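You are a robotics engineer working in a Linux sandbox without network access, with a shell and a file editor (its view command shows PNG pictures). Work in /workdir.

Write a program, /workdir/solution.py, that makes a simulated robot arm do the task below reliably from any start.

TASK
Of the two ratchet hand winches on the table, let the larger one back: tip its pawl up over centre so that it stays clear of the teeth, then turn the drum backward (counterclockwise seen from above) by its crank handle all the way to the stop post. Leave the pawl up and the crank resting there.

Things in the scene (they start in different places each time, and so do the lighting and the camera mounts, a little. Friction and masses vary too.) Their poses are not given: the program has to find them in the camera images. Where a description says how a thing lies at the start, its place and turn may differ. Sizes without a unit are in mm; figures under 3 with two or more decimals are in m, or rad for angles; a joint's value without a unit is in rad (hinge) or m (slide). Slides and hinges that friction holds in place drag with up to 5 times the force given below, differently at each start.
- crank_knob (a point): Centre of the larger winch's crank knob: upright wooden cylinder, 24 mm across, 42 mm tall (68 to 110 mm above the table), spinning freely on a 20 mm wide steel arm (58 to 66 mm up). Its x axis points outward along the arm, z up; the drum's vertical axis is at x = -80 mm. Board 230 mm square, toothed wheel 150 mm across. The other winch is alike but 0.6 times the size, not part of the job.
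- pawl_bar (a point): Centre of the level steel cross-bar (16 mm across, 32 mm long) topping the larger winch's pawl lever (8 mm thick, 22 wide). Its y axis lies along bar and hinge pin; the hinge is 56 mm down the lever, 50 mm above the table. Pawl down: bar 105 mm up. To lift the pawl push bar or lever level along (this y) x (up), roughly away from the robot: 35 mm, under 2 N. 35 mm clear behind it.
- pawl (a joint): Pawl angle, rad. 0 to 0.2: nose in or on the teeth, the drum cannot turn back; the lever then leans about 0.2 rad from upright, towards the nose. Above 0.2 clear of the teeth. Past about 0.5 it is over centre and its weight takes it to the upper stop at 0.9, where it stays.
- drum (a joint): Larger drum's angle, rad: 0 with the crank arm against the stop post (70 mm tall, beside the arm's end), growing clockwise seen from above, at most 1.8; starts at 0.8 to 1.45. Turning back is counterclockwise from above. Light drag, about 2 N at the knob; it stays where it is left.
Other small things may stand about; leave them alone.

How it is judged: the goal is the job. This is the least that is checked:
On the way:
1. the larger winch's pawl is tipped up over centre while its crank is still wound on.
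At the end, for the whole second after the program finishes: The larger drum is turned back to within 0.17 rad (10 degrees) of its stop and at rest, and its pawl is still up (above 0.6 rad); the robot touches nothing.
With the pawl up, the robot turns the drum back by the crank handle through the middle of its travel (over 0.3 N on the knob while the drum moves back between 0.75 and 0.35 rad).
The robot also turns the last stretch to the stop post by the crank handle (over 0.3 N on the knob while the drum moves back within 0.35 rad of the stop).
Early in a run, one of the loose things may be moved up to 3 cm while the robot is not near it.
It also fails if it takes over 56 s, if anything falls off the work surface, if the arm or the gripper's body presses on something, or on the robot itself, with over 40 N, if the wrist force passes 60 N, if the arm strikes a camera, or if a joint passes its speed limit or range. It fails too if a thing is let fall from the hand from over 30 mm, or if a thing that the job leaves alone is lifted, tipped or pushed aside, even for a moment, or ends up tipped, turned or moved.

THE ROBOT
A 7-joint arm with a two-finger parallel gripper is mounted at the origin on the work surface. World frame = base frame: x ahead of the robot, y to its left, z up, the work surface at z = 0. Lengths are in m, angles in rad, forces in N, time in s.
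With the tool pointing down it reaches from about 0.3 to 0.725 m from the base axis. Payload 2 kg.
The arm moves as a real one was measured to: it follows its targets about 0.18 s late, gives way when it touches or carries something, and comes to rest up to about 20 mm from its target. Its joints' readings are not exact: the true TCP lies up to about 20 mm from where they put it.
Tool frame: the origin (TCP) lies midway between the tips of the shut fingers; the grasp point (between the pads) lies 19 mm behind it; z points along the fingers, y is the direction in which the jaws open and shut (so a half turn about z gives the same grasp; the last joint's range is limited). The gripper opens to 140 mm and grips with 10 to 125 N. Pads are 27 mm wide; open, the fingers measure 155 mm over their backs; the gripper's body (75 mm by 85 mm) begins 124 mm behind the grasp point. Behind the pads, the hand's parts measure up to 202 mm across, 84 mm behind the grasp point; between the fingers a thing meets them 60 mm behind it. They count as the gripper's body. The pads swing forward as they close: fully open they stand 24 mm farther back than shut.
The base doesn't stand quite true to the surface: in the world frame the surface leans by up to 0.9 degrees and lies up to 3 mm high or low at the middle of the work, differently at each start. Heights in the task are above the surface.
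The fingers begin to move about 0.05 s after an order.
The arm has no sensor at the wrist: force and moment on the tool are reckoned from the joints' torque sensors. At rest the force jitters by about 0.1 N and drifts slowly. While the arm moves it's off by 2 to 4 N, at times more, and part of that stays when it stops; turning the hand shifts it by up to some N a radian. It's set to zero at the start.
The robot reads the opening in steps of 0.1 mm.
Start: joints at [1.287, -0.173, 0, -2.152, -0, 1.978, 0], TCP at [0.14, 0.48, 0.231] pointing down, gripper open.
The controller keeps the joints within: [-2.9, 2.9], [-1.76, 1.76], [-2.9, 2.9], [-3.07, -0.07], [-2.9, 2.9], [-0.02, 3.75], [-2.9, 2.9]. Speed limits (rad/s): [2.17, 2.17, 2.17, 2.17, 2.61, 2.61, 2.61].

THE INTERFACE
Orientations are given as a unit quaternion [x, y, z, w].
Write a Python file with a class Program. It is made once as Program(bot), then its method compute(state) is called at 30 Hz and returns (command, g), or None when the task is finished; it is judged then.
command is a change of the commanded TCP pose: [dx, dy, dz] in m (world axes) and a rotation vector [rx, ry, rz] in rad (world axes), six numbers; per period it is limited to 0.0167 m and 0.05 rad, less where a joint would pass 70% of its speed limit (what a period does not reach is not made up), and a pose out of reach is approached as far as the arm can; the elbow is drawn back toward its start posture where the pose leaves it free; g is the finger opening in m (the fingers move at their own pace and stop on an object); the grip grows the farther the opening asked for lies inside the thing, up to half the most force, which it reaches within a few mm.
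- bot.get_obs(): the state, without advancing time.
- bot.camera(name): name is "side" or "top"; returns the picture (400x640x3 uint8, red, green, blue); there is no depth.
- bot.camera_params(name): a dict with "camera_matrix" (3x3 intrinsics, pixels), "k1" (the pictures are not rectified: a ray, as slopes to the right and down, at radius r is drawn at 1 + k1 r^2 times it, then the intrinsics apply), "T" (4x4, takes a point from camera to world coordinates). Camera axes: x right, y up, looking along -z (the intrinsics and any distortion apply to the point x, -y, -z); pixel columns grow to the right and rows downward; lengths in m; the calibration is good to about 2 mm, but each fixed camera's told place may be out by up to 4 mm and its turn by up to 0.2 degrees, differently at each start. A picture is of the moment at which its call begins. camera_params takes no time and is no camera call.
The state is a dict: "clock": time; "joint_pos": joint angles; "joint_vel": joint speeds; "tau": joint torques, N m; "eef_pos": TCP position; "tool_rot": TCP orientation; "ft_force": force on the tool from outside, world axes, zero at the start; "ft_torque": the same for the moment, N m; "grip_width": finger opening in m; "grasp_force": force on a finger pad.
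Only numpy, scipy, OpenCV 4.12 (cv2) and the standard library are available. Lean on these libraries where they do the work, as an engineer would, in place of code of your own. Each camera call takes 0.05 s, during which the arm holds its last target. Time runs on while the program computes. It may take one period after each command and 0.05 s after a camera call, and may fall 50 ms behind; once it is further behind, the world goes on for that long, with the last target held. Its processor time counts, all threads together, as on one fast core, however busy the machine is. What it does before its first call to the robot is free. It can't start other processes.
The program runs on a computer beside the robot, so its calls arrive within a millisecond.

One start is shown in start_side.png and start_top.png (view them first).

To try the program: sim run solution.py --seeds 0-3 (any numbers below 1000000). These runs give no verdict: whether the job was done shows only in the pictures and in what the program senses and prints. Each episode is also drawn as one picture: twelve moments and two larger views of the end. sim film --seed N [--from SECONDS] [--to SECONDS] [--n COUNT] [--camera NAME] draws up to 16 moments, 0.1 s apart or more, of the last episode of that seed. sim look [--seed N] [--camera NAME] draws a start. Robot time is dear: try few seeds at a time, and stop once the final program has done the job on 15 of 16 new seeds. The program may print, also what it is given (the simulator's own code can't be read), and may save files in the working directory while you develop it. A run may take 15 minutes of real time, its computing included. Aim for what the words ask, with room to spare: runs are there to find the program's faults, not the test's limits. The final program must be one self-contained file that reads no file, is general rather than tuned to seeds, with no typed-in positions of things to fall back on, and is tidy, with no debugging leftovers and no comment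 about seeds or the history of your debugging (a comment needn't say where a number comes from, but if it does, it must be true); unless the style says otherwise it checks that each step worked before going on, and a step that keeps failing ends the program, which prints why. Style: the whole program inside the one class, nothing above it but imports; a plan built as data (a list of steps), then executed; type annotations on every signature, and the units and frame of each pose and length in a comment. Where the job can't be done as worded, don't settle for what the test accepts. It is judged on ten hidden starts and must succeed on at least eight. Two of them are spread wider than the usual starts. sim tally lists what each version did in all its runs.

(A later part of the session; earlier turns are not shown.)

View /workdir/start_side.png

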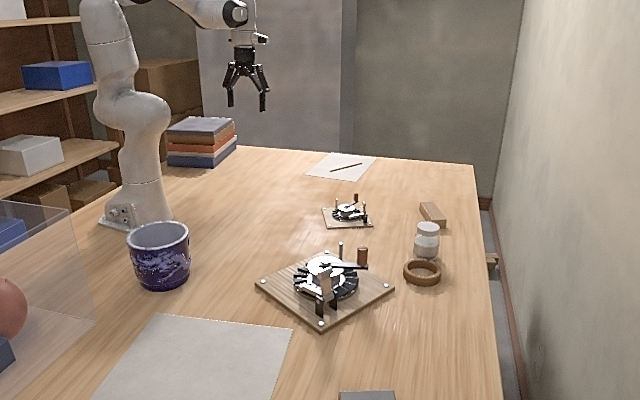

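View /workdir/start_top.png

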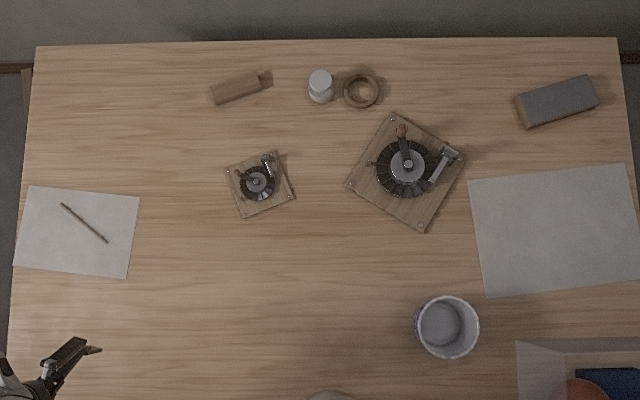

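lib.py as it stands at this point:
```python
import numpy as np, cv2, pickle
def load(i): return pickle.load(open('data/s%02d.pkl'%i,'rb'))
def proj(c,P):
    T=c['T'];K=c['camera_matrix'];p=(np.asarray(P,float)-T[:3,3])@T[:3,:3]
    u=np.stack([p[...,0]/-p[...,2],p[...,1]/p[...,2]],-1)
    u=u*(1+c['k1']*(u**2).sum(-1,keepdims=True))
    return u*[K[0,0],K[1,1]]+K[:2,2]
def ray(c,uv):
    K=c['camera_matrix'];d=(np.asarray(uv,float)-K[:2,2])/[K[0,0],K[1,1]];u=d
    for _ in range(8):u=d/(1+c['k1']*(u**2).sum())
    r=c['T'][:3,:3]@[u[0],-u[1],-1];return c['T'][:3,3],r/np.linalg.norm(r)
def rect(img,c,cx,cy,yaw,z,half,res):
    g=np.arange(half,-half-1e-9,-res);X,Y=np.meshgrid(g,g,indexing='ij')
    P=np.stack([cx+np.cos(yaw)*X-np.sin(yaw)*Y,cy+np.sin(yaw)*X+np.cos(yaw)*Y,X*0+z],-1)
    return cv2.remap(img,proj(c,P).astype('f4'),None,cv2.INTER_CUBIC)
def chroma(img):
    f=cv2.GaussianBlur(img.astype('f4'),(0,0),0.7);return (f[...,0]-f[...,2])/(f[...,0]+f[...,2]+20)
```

```bash
cd /workdir; cat > solution.py <<'E'
import itertools
from dataclasses import dataclass
from typing import Any, Callable, Iterator, Optional

import cv2
import numpy as np
from scipy.ndimage import map_coordinates
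from scipy.optimize import least_squares
from scipy.spatial.transform import Rotation


class Program:
    """Tips up the larger winch's pawl, then cranks its drum back to the stop post.

    Units are m, rad, N and s. Frames:
      world  the robot's base frame, as the cameras see it.
      board  origin on the table under the drum's axis, x the way the pawl is pushed, z up.
      tool   origin between the shut fingertips, z along the fingers, y the way the jaws open.
    A hand pose is [x, y, z, heading, tilt]: the TCP (m, world), the bearing of the tool's x
    axis (rad about world z) and a lean of the wrist toward +y (rad about world -x).
    """

    # The winch (m and rad, board frame).
    BOARD_HALF, BOARD_TOP = 0.115, 0.012
    WHEEL_RADIUS, WHEEL_TOP = 0.075, 0.025
    CAP_RADIUS, CAP_TOP = 0.0424, 0.054
    CRANK_RADIUS, ARM_TOP = 0.080, 0.066
    KNOB_RADIUS, KNOB_BOTTOM, KNOB_TOP = 0.012, 0.068, 0.110
    STOP_BEARING = 1.84                         # of the crank arm when it lies on the post
    PAWL_HINGE = np.array([0.080, -0.070, 0.050])
    PAWL_DOWN, PAWL_UP = 0.03, 0.9              # pawl joint angles

    # The hand's work (m and rad; TCP places are in the board frame).
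    FINGER_HALF = np.array([0.0135, 0.0075])    # shut fingertips, tool x and y
    OPEN, AROUND_KNOB, ON_KNOB, SHUT = 0.14, 0.07, 0.018, 0.0
    TRAVEL_Z, PUSH_Z, GRASP_Z = 0.150, 0.086, 0.085
    PUSH_FROM_X, PUSH_TO_X = 0.040, 0.094
    STOP_TOLERANCE = 0.10                       # drum angle accepted as resting on the post

    # Control.
    PERIOD, ARM_LAG = 1 / 30, 0.2               # s
    TRIM_GAIN = 2.5                             # 1/s, integral action on the tracking error
    FAST, SLOW, TURN_RATE = 0.25, 0.06, 0.85    # mean speeds: m/s, m/s, rad/s
    CRANK_RATE = 0.45                           # rad/s
    BUMP_FORCE, STOP_FORCE = 12.0, 20.0         # N
    LAST_TRY = 45.0                             # s, no new attempt begins after this

    class Fault(Exception):
        """A step did not work; the message says why."""

    @dataclass
    class Step:
        """An action that yields commands, and the check that must pass after it."""
        name: str
        action: Callable[[], Iterator[np.ndarray]]
        check: Callable[[], None]
        tries: int

    class View:
        """One picture with its camera's calibration."""

        def __init__(self, bot: Any, name: str) -> None:
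            self.params = bot.camera_params(name)
            self.rgb = cv2.GaussianBlur(bot.camera(name).astype(np.float32), (0, 0), 0.6)
            red, green, blue = cv2.split(self.rgb)
            self.light = np.log((red + green + blue) / 3 + 15)
            self.warmth = (red - blue) / (red + blue + 20)      # high on wood, low on steel
            self.redness = (red - green) / (red + green + 20)   # highest on the knob

        def project(self, points: np.ndarray) -> np.ndarray:
            """Pixels (column, row) of points (m, world)."""
            pose, matrix = np.asarray(self.params["T"]), np.asarray(self.params["camera_matrix"])
            local = (points - pose[:3, 3]) @ pose[:3, :3]
            slopes = local[..., :2] / local[..., 2:] * [-1, 1]
            slopes *= 1 + self.params["k1"] * (slopes ** 2).sum(-1, keepdims=True)
            return slopes * np.diag(matrix)[:2] + matrix[:2, 2]

        def sample(self, image: np.ndarray, points: np.ndarray) -> np.ndarray:
            """The image's values where points (m, world) appear."""
            pixels = self.project(points)
            return map_coordinates(image, [pixels[..., 1], pixels[..., 0]], order=1, mode="nearest")

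        def match(self, image: np.ndarray, body: np.ndarray, halo: np.ndarray,
                  reach: int) -> tuple[np.ndarray, float]:
            """Shift (pixels, within reach) at which a convex body stands out most from its halo.

            Both are given by their corners (m, world). Also returns the contrast there.
            """
            zoom = 4
            outline = self.project(halo)
            corner = np.floor(outline.min(0)) - 1
            size = (np.ceil(outline.max(0)) + 2 - corner).astype(int) * zoom
            inside, around = np.zeros((2, size[1], size[0]), np.float32)
            for mask, corners in ((inside, body), (around, halo)):
                fine = np.round((self.project(corners) - corner) * zoom).astype(np.int32)
                cv2.fillConvexPoly(mask, cv2.convexHull(fine), 1.0)
            around *= 1 - inside
            to_image = np.c_[np.eye(2) / zoom, corner - reach]
            patch = cv2.warpAffine(image, to_image, tuple(map(int, size + 2 * reach * zoom)),
                                   flags=cv2.INTER_LINEAR | cv2.WARP_INVERSE_MAP,
                                   borderMode=cv2.BORDER_REPLICATE)
            kernel = inside / inside.sum() - around / around.sum()
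            _, contrast, _, best = cv2.minMaxLoc(cv2.matchTemplate(patch, kernel, cv2.TM_CCORR))
            return np.array(best) / zoom - reach, contrast

    def __init__(self, bot: Any) -> None:
        self.bot = bot
        self.state: dict[str, Any] = {}
        self.top: Optional[Program.View] = None
        self.side: Optional[Program.View] = None
        self.origin, self.yaw = np.zeros(3), 0.0    # board frame in the world (m, rad)
        self.drum = 0.0                             # rad from the stop, as last seen
        self.hand_offset = np.zeros(3)              # seen minus reported TCP (m, world)
        self.lookout = np.zeros(5)                  # hand pose that hides nothing from the cameras
        self.target = np.zeros(5)                   # hand pose asked for
        self.expected = np.zeros(5)                 # the same, delayed by the arm's lag
        self.opening = self.OPEN                    # m
        self.script = self.execute([
            self.Step("find the winch", self.survey, self.locate_winch, 3),
            self.Step("find the hand", self.calibrate_hand, self.locate_winch, 3),
            self.Step("tip the pawl up", self.lift_pawl, self.check_pawl_up, 3),
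            self.Step("turn the drum back", self.turn_drum, self.check_let_back, 3),
        ])

    def compute(self, state: dict[str, Any]) -> Optional[tuple[np.ndarray, float]]:
        self.state = state
        command = next(self.script, None)
        return None if command is None else (command, self.opening)

    def execute(self, plan: list[Step]) -> Iterator[np.ndarray]:
        """Runs the steps in order, repeats one that fails and gives up if it keeps failing."""
        tool_x = Rotation.from_quat(self.state["tool_rot"]).apply([1, 0, 0])
        self.target = np.r_[self.tcp(), np.arctan2(tool_x[1], tool_x[0]), 0.0]
        self.expected = self.target.copy()
        for step in plan:
            for attempt in range(1, step.tries + 1):
                try:
                    yield from step.action()
                    step.check()
                    break
                except self.Fault as fault:
                    print(f"{step.name}, attempt {attempt}: {fault}")
                    yield from self.withdraw()
                    if attempt == step.tries or self.state["clock"] > self.LAST_TRY:
                        print(f"Giving up: could not {step.name}.")
                        return
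        print(f"Done: pawl up, drum seen {self.drum:.2f} rad from its stop.")

    # ---- Steps

    def survey(self) -> Iterator[np.ndarray]:
        yield from self.hold(0.1)
        self.look()

    def calibrate_hand(self) -> Iterator[np.ndarray]:
        """Measures the hand's offset: the fingertips appear in both pictures as the jaws shut."""
        self.lookout = self.choose_lookout()
        self.opening = self.OPEN
        yield from self.move(self.lookout, self.FAST)
        yield from self.hold(0.5)
        self.look()
        backdrops = self.top, self.side
        yield from self.grip(self.SHUT)
        self.look()
        views = self.top, self.side
        tcp, turn = self.tcp(), Rotation.from_quat(self.state["tool_rot"])
        tips, halo = (tcp + turn.apply(self.fingertips(margin)) for margin in (0.0, 0.007))
        pixels = []
        for view, backdrop in zip(views, backdrops):
            darkening = np.clip(backdrop.light - view.light, 0, 0.5)
            shift, contrast = view.match(darkening, tips, halo, reach=18)
            if contrast < 0.15:
                raise self.Fault("the fingertips do not show")
            pixels.append(view.project(tcp) + shift)
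        seen, misfit = self.triangulate(views, pixels, tcp)
        if misfit > 5 or np.linalg.norm(self.hand_offset + seen - tcp) > 0.04:
            raise self.Fault("the cameras disagree on where the fingertips are")
        self.hand_offset += seen - tcp
        for pose in (self.target, self.expected):
            pose[:3] += seen - tcp

    def lift_pawl(self) -> Iterator[np.ndarray]:
        """Lowers the shut fingers behind the pawl's bar and pushes it over centre."""
        heading = self.reachable_heading(self.yaw + np.pi / 2)
        above, behind, through, clear = (
            np.r_[self.to_world(np.array([x, self.PAWL_HINGE[1], z])), heading, 0.0]
            for x, z in ((self.PUSH_FROM_X, self.TRAVEL_Z), (self.PUSH_FROM_X, self.PUSH_Z),
                         (self.PUSH_TO_X, self.PUSH_Z), (self.PAWL_HINGE[0], self.TRAVEL_Z)))
        self.opening = self.SHUT
        yield from self.move(above, self.FAST)
        yield from self.settle()
        yield from self.lower(behind)
        yield from self.move(through, self.SLOW * 0.7, self.BUMP_FORCE)
        yield from self.hold(0.3)
        yield from self.move(clear, self.SLOW * 1.5)
        yield from self.inspect()

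    def turn_drum(self) -> Iterator[np.ndarray]:
        """Takes the knob from above, cranks it to the post and lets go."""
        heading = self.reachable_heading(self.yaw + self.STOP_BEARING - self.drum / 2)
        above, around = (np.r_[self.knob(self.drum, z), heading, 0.0]
                         for z in (self.TRAVEL_Z, self.GRASP_Z))
        self.opening = self.AROUND_KNOB
        yield from self.move(above, self.FAST)
        yield from self.settle()
        yield from self.lower(around)
        unloaded = self.force()
        yield from self.grip(self.ON_KNOB)
        if abs(self.state["grip_width"] - 2 * self.KNOB_RADIUS) > 0.004:
            raise self.Fault("the knob is not between the pads")
        yield from self.crank(unloaded)
        yield from self.withdraw()
        yield from self.inspect()

    def check_pawl_up(self) -> None:
        self.locate_winch()
        if self.pawl_evidence(self.PAWL_UP) < self.pawl_evidence(self.PAWL_DOWN):
            raise self.Fault("the pawl is down")

    def check_let_back(self) -> None:
        self.check_pawl_up()
        if self.drum > self.STOP_TOLERANCE:
            raise self.Fault(f"the drum is still {self.drum:.2f} rad from its stop")

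    # ---- Motion

    def tcp(self) -> np.ndarray:
        """The TCP (m, world), corrected by the measured hand offset."""
        return self.state["eef_pos"] + self.hand_offset

    def force(self) -> np.ndarray:
        """Force on the tool (N, world)."""
        return np.array(self.state["ft_force"])

    @staticmethod
    def orientation(pose: np.ndarray) -> Rotation:
        """The tool's orientation (world) at a hand pose."""
        return Rotation.from_euler("xzx", [np.pi, pose[3], -pose[4]])

    def reachable_heading(self, heading: float) -> float:
        """This heading (rad, world), or half a turn less if the last joint would near its limit."""
        twist = heading - np.arctan2(self.origin[1], self.origin[0])
        return heading - np.pi if twist > 2.2 else heading

    def track(self, pose: np.ndarray, gain: float = TRIM_GAIN) -> np.ndarray:
        """One period's command: the step to a hand pose, plus a trim against the arm's friction."""
        actual = Rotation.from_quat(self.state["tool_rot"])
        error = np.r_[self.expected[:3] - self.tcp(),
                      (self.orientation(self.expected) * actual.inv()).as_rotvec()]
        step = np.r_[pose[:3] - self.target[:3],
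                     (self.orientation(pose) * self.orientation(self.target).inv()).as_rotvec()]
        self.target = pose.copy()
        self.expected += (pose - self.expected) * self.PERIOD / self.ARM_LAG
        return step + gain * self.PERIOD * error

    def move(self, goal: np.ndarray, speed: float,
             force_limit: float = np.inf) -> Iterator[np.ndarray]:
        """Goes straight to a hand pose at a mean speed (m/s); stops short on a force (N)."""
        start, unloaded = self.target.copy(), self.force()
        way = goal - start
        duration = max(np.linalg.norm(way[:3]) / speed, np.linalg.norm(way[3:]) / self.TURN_RATE, 0.3)
        for share in np.linspace(0, 1, int(duration / self.PERIOD) + 1)[1:]:
            if np.linalg.norm(self.force() - unloaded) > force_limit:
                yield self.track(np.r_[self.tcp(), self.target[3:]])
                return
            yield self.track(start + way * share ** 2 * (3 - 2 * share))

    def settle(self) -> Iterator[np.ndarray]:
        """Trims for up to 1.2 s, until the TCP is within 2 mm of its target."""
        for _ in range(int(1.2 / self.PERIOD)):
            if np.linalg.norm(self.target[:3] - self.tcp()) < 0.002:
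                return
            yield self.track(self.target)
        if np.linalg.norm(self.target[:3] - self.tcp()) > 0.010:
            raise self.Fault("the arm does not reach its target")

    def lower(self, goal: np.ndarray) -> Iterator[np.ndarray]:
        """Descends to a hand pose; nothing should be in the way."""
        yield from self.move(goal, self.SLOW, self.BUMP_FORCE)
        if not np.allclose(self.target, goal):
            raise self.Fault("the fingers met something on the way down")
        yield from self.settle()

    def hold(self, duration: float) -> Iterator[np.ndarray]:
        """Keeps the command still for a duration (s)."""
        for _ in range(round(duration / self.PERIOD)):
            yield self.track(self.target, gain=0.0)

    def grip(self, opening: float) -> Iterator[np.ndarray]:
        """Orders a finger opening (m) and waits for the fingers to stop."""
        self.opening = opening
        yield from self.hold(0.2)
        for _ in range(15):
            before = self.state["grip_width"]
            yield from self.hold(0.1)
            if abs(self.state["grip_width"] - before) < 0.0003:
                return

    def crank(self, unloaded: np.ndarray) -> Iterator[np.ndarray]:
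        """Leads the gripped knob round until the post resists, then takes the load off.

        unloaded is the force reading (N, world) with the hand free.
        """
        base = self.target[:3] - self.knob(self.drum, 0.0)
        angle = self.drum
        while angle > -0.6:
            bearing = self.yaw + self.STOP_BEARING - angle
            outward = np.array([np.cos(bearing), np.sin(bearing), 0.0])
            load = self.force() - unloaded
            if -load @ np.cross([0, 0, 1], outward) > self.STOP_FORCE:
                break
            if np.linalg.norm(load) > 1.7 * self.STOP_FORCE:
                break
            # Give way along the crank arm and upward, where the knob cannot follow (m per N s).
            base += 0.001 * self.PERIOD * (load @ outward * outward + [0, 0, max(load[2], 0.0)])
            angle -= self.CRANK_RATE * self.PERIOD * (1.0 if angle > 0.1 else 0.5)
            yield self.track(np.r_[base + self.knob(angle, 0.0), self.target[3:]], gain=0.0)
        yield from self.hold(0.2)
        start, lead = self.target.copy(), np.r_[self.target[:3] - self.tcp(), 0.0, 0.0]
        for share in np.linspace(0, 0.8, 12):
            yield self.track(start - share * lead, gain=0.0)
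        yield from self.hold(0.2)

    def withdraw(self) -> Iterator[np.ndarray]:
        """Lets go and rises straight up to travel height."""
        if self.opening == self.ON_KNOB:
            yield from self.grip(self.AROUND_KNOB)
        goal = self.target.copy()
        goal[2] = max(goal[2], self.origin[2] + self.TRAVEL_Z)
        yield from self.move(goal, self.SLOW * 1.5)

    def inspect(self) -> Iterator[np.ndarray]:
        """Takes the arm out of the cameras' way and looks."""
        yield from self.move(np.r_[self.lookout[:3], self.target[3], self.lookout[4]], self.FAST)
        yield from self.hold(0.3)
        self.look()

    # ---- Geometry

    def to_world(self, points: np.ndarray, yaw: Optional[float] = None) -> np.ndarray:
        """Points (m) from the board frame to the world; yaw (rad) overrides the board's own."""
        turn = Rotation.from_euler("z", self.yaw if yaw is None else yaw)
        return points @ turn.as_matrix().T + self.origin

    def knob(self, drum: float, height: float) -> np.ndarray:
        """The knob's axis (m, world) at a drum angle (rad) and a height above the table (m)."""
        bearing = self.STOP_BEARING - drum
        return self.to_world(np.array([self.CRANK_RADIUS * np.cos(bearing),
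                                       self.CRANK_RADIUS * np.sin(bearing), height]))

    @staticmethod
    def circle(radius: float, height: float, count: int = 48) -> np.ndarray:
        """Points (m) on a level circle about the z axis."""
        angles = np.linspace(0, 2 * np.pi, count, endpoint=False)
        return np.c_[radius * np.cos(angles), radius * np.sin(angles), np.full(count, height)]

    @staticmethod
    def grid(xs: Any, ys: Any, zs: Any) -> np.ndarray:
        """Every combination of the coordinates, as rows of points."""
        return np.array(list(itertools.product(xs, ys, zs)), dtype=float)

    def fingertips(self, margin: float) -> np.ndarray:
        """Corners (m, tool) of the shut fingers' last 25 mm, grown by a margin (m)."""
        x, y = self.FINGER_HALF + margin
        return self.grid((-x, x), (-y, y), (-0.025, margin))

    # ---- Vision

    def look(self) -> None:
        self.top, self.side = self.View(self.bot, "top"), self.View(self.bot, "side")

    def locate_winch(self) -> None:
        """Finds the board frame and the drum's angle in the latest pictures."""
        self.find_axis()
        self.find_yaw()
        self.find_knob()

    def find_axis(self) -> None:
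        """Matches the dark wheel over the table in plan view, then centres on the drum's cap."""
        top, cell = self.top, 0.004
        xs, ys = np.arange(0.2, 0.9, cell), np.arange(-0.55, 0.55, cell)
        table = np.stack(np.meshgrid(xs, ys, [self.WHEEL_TOP], indexing="ij"), -1)[:, :, 0]
        half = 26
        radius = cell * np.hypot(*np.mgrid[-half:half + 1, -half:half + 1])
        wood = radius > self.WHEEL_RADIUS
        score = sum(cv2.matchTemplate(top.sample(image, table), pattern.astype(np.float32),
                                      cv2.TM_CCOEFF_NORMED)
                    for image, pattern in ((top.warmth, wood),
                                           (top.light, wood | (radius < self.CAP_RADIUS))))
        _, best, _, (column, row) = cv2.minMaxLoc(score)
        if best < 1.0:
            raise self.Fault("the larger winch's wheel is not in view")
        steps = np.arange(-0.010, 0.0101, 0.001)
        centres = self.grid(xs[row + half] + steps, ys[column + half] + steps, [0.0])
        inner, outer = (top.sample(top.light, centres[:, None] + self.circle(r, self.CAP_TOP))
                        for r in (self.CAP_RADIUS - 0.002, self.CAP_RADIUS + 0.002))
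        self.origin = centres[np.clip(inner - outer, -0.5, 0.5).mean(1).argmax()]

    def find_yaw(self) -> None:
        """Takes the board's turn roughly from the pawl's hinge end, finely from its four edges."""
        top = self.top
        x, y, z = self.PAWL_HINGE
        along = np.linspace(x - 0.035, x - 0.005, 8)
        pawl, beside = self.grid(along, [y], [z]), self.grid(along, [y - 0.02, y + 0.02], [z])
        rough = np.radians(np.arange(-100, 100, 2))
        ridge = [top.sample(top.warmth, self.to_world(beside, yaw)).mean()
                 - top.sample(top.warmth, self.to_world(pawl, yaw)).mean() for yaw in rough]
        fine = rough[np.argmax(ridge)] + np.radians(np.arange(-12, 12.1, 0.5))
        edge = self.grid(self.BOARD_HALF + np.array([-0.004, 0.0, 0.004]),
                         np.linspace(-0.105, 0.105, 43), [self.BOARD_TOP]).reshape(3, -1, 3)
        edges = np.array([[self.to_world(edge, yaw + k * np.pi / 2) for k in range(4)] for yaw in fine])
        strength = sum(weight * np.abs(np.diff(top.sample(image, edges).mean(-1))).sum((1, 2))
                       for image, weight in ((top.light, 1.0), (top.warmth, 2.0)))
        self.yaw = fine[strength.argmax()]

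    def find_knob(self) -> None:
        """Finds the knob in both pictures, which gives the drum's angle and the table's height."""
        top, side = self.top, self.side
        angles = np.arange(-0.3, 1.9, 0.02)
        lid = self.circle(0.6 * self.KNOB_RADIUS, 0.0, 8)
        spots = np.array([self.knob(angle, self.KNOB_TOP) for angle in angles])
        on_arm = self.origin + (spots - self.origin) * [0.35, 0.35, self.ARM_TOP / self.KNOB_TOP]
        score = (10 * top.sample(top.redness, spots[:, None] + lid).mean(1)
                 - top.sample(top.light, on_arm[:, None] + lid).mean(1))
        foot = self.knob(angles[score.argmax()], 0.0)
        body, halo = (foot + np.r_[self.circle(self.KNOB_RADIUS + margin, self.KNOB_BOTTOM - margin),
                                   self.circle(self.KNOB_RADIUS + margin, self.KNOB_TOP + margin)]
                      for margin in (0.0, 0.006))
        middle, pixels = body.mean(0), []
        for view, reach in ((top, 4), (side, 9)):
            shift, contrast = view.match(view.redness, body, halo, reach)
            if contrast < 0.02:
                raise self.Fault("the crank's knob does not show")
            pixels.append(view.project(middle) + shift)
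        seen, misfit = self.triangulate((top, side), pixels, middle)
        # The axis was found for a table at z = 0: slide it along the top camera's ray to the true one.
        ray = self.origin + [0, 0, self.CAP_TOP] - np.asarray(top.params["T"])[:3, 3]
        self.origin = self.origin + ray / ray[2] * (seen[2] - middle[2])
        arm = (seen - self.origin)[:2]
        if misfit > 5 or abs(np.linalg.norm(arm) - self.CRANK_RADIUS) > 0.010:
            raise self.Fault("the knob is not where a crank would hold it")
        drum = self.yaw + self.STOP_BEARING - np.arctan2(arm[1], arm[0])
        self.drum = (drum + np.pi) % (2 * np.pi) - np.pi

    def pawl_evidence(self, angle: float) -> float:
        """How well the top picture shows the pawl at this joint angle (rad)."""
        return float(angle)

    @staticmethod
    def triangulate(views: tuple[View, View], pixels: list[np.ndarray],
                    guess: np.ndarray) -> tuple[np.ndarray, float]:
        """The point (m, world) seen at a pixel in the top and side views, and its misfit (pixels).

        The top view is trusted more, so that all things share its error in x and y.
        """
        def misfit(point: np.ndarray) -> np.ndarray:
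            return np.r_[4 * (views[0].project(point) - pixels[0]), views[1].project(point) - pixels[1]]

        fit = least_squares(misfit, guess)
        return fit.x, float(np.linalg.norm(fit.fun))

    def choose_lookout(self) -> np.ndarray:
        """A hand pose left of the winch where the dark fingertips have a light, plain backdrop."""
        offsets = self.grid(np.linspace(-0.12, 0.06, 7), (0.15, 0.18, 0.21), (0.16, 0.19))
        places = self.origin + offsets
        span = np.linspace(-0.03, 0.03, 5)
        surroundings = places[:, None] + self.grid(span, span, span)
        gloom = sum(np.median(view.light) - np.percentile(view.sample(view.light, surroundings), 5, axis=1)
                    for view in (self.top, self.side))
        reach = np.hypot(places[:, 0], places[:, 1])
        cost = gloom + 2 * np.linalg.norm(offsets, axis=1) + 10 * np.maximum(abs(reach - 0.52) - 0.14, 0)
        place = places[cost.argmin()]
        ray = place - np.asarray(self.top.params["T"])[:3, 3]
        return np.r_[place, np.pi / 2, 0.55 - np.arctan2(ray[1], -ray[2])]
E
cat > off.py <<'E'
import sys,time,glob
from lib import *
from solution import Program
np.set_printoptions(precision=1,suppress=True,linewidth=200)
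class Bot:
    def __init__(s,d):s.d=d
    def camera(s,n):return s.d[n][0]
    def camera_params(s,n):return s.d[n][1]
om=Program.View.match;M=[]
def m(s,*a,**k):
    r=om(s,*a,**k);M.append((r[0],round(r[1],3)));return r
Program.View.match=m
def draw(p,d):
    o=[]
    for n,v in (('top',p.top),('side',p.side)):
        c=v.project(p.origin+[0,0,.05]);z=2.2 if n=='top' else 2.2
        im=cv2.warpAffine(d[n][0][...,::-1].copy(),np.c_[np.eye(2)*z,160-c*z],(320,320),flags=cv2.INTER_CUBIC)
        def L(P,col=(0,255,0)):cv2.polylines(im,[(((v.project(P)-c)*z+160)*16).astype('i4')],True,col,1,cv2.LINE_AA,4)
        L(p.to_world(np.array([[1,1,0],[1,-1,0],[-1,-1,0],[-1,1,0]])*.115+[0,0,.012]));L(p.origin+p.circle(.0424,.054))
        for h in (.068,.11):L(p.knob(p.drum,0)+p.circle(.012,h))
        L(p.to_world(p.circle(.005,.07)+[-.039,.085,0]));L(p.to_world(np.array([[.069,-.086,.105],[.069,-.054,.105]])),(0,0,255))
        o.append(im)
    return np.hstack(o)
if __name__=='__main__':
  O=[]
  for i in range(int(sys.argv[1]),int(sys.argv[2])):
    d=load(i);p=Program(Bot(d));t=time.time();p.look();M.clear()
    try:p.locate_winch()
    except p.Fault as e:print(e)
    print(i,p.origin*1e3,round(np.degrees(p.yaw),1),round(p.drum,2),M,(p.choose_lookout()[:3]-p.origin)*1e3,round(time.time()-t,2));O.append(draw(p,d))
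  for k in range(len(O)//12):cv2.imwrite(f'z{k}.png',np.vstack([np.hstack(O[k*12+j*3:k*12+j*3+3]) for j in range(4)]))
E
python3 off.py 0 24
```

View /workdir/z0.png

View /workdir/z1.png

```text
0 [607.1 189.   -0.2] -30.0 1.45 [(array([-1.8,  1. ]), 0.042), (array([-1.5, -0.2]), 0.1)] [-120.  150.  160.] 0.09
1 [448.1 -62.4  -8.8] 36.5 0.81 [(array([-1., -1.]), 0.044), (array([2.8, 2.5]), 0.077)] [ 60. 150. 160.] 0.07
2 [440.9  49.3  -6.9] -46.0 1.26 [(array([-1.5,  1. ]), 0.045), (array([-1.2,  2. ]), 0.109)] [ 60. 150. 160.] 0.07
3 [ 492.5 -257.9   -8.8] -28.0 1.44 [(array([0., 2.]), 0.042), (array([-0.8,  3.8]), 0.074)] [ 30. 180. 160.] 0.07
4 [ 411.  -145.    -9.1] 24.5 0.88 [(array([2.5, 0. ]), 0.033), (array([1.2, 4.2]), 0.069)] [ 60. 150. 160.] 0.07
5 [560.2  94.5  -5.5] -28.5 1.19 [(array([-0.2,  1.8]), 0.036), (array([-0.8,  1.5]), 0.045)] [-30. 150. 160.] 0.07
6 [541.  168.9  -5.9] -13.0 0.89 [(array([0.2, 2. ]), 0.032), (array([0.5, 1.2]), 0.108)] [-90. 150. 160.] 0.07
7 [ 561.2 -148.5   -4.6] -14.5 1.12 [(array([-0.2,  1.2]), 0.036), (array([-1. ,  1.8]), 0.046)] [-120.  180.  160.] 0.07
8 [ 508.5 -250.6   -2.6] -13.5 1.08 [(array([1.5, 2. ]), 0.031), (array([-3.5,  1.8]), 0.042)] [-30. 180. 160.] 0.07
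9 [564.8 188.3  -8.5] 19.5 1.12 [(array([1.5, 1.5]), 0.041), (array([-1. ,  2.8]), 0.043)] [-90. 150. 160.] 0.07
10 [558.8 178.8   1. ] -31.5 1.46 [(array([-2.,  0.]), 0.035), (array([ 0.5, -1. ]), 0.042)] [  0. 150. 160.] 0.07
11 [600.1  71.5  -7.7] -39.0 1.24 [(array([-1. ,  1.5]), 0.05), (array([1.5, 1.5]), 0.042)] [-120.  150.  160.] 0.07
12 [ 468.5 -121.4   -3.4] -5.5 1.36 [(array([1., 2.]), 0.046), (array([-3. ,  1.8]), 0.086)] [ 60. 150. 160.] 0.07
13 [523.7 -90.3  -4.1] -5.0 1.45 [(array([-0.5,  1.2]), 0.034), (array([-2. ,  1.5]), 0.065)] [-90. 180. 160.] 0.07
14 [450.  -67.5  -7.7] 40.5 1.17 [(array([ 1.8, -2. ]), 0.037), (array([1.2, 3.5]), 0.066)] [-30. 180. 160.] 0.07
15 [510.5 262.8  -7.8] -28.0 1.48 [(array([-3.2, -0.2]), 0.034), (array([0.8, 1.5]), 0.086)] [-60. 210. 160.] 0.07
16 [ 459.5 -157.4   -3.8] 1.5 1.33 [(array([ 4. , -0.2]), 0.05), (array([1., 3.]), 0.11)] [ 60. 180. 160.] 0.07
17 [597.9  74.2  -3.6] -6.5 0.81 [(array([0.5, 1.5]), 0.028), (array([-0.2,  1. ]), 0.068)] [-120.  150.  160.] 0.07
18 [ 624.9 -158.     0.3] -27.0 0.87 [(array([0.5, 1.5]), 0.044), (array([-1. , -0.2]), 0.076)] [ 30. 210. 160.] 0.07
19 [ 502.4 -119.7   -8.3] -20.0 1.43 [(array([-0.8,  1.2]), 0.03), (array([-1.5,  3. ]), 0.078)] [-90. 180. 160.] 0.08
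20 [ 513.8 -268.1   -4.5] 0.5 1.07 [(array([-1. , -0.5]), 0.028), (array([0.2, 1.8]), 0.083)] [  0. 180. 160.] 0.07
21 [568.8 100.6  -8.7] -17.0 1.26 [(array([-1.,  1.]), 0.027), (array([-2.8,  3.2]), 0.08)] [-60. 150. 160.] 0.07
22 [ 525.8 -236.7   -3.8] 8.5 1.14 [(array([0. , 0.8]), 0.038), (array([0. , 1.5]), 0.037)] [-120.  180.  190.] 0.07
23 [600.8 233.9   0.8] -1.5 1.11 [(array([1. , 1.8]), 0.042), (array([-3.2,  0.5]), 0.07)] [-90. 150. 160.] 0.07
```

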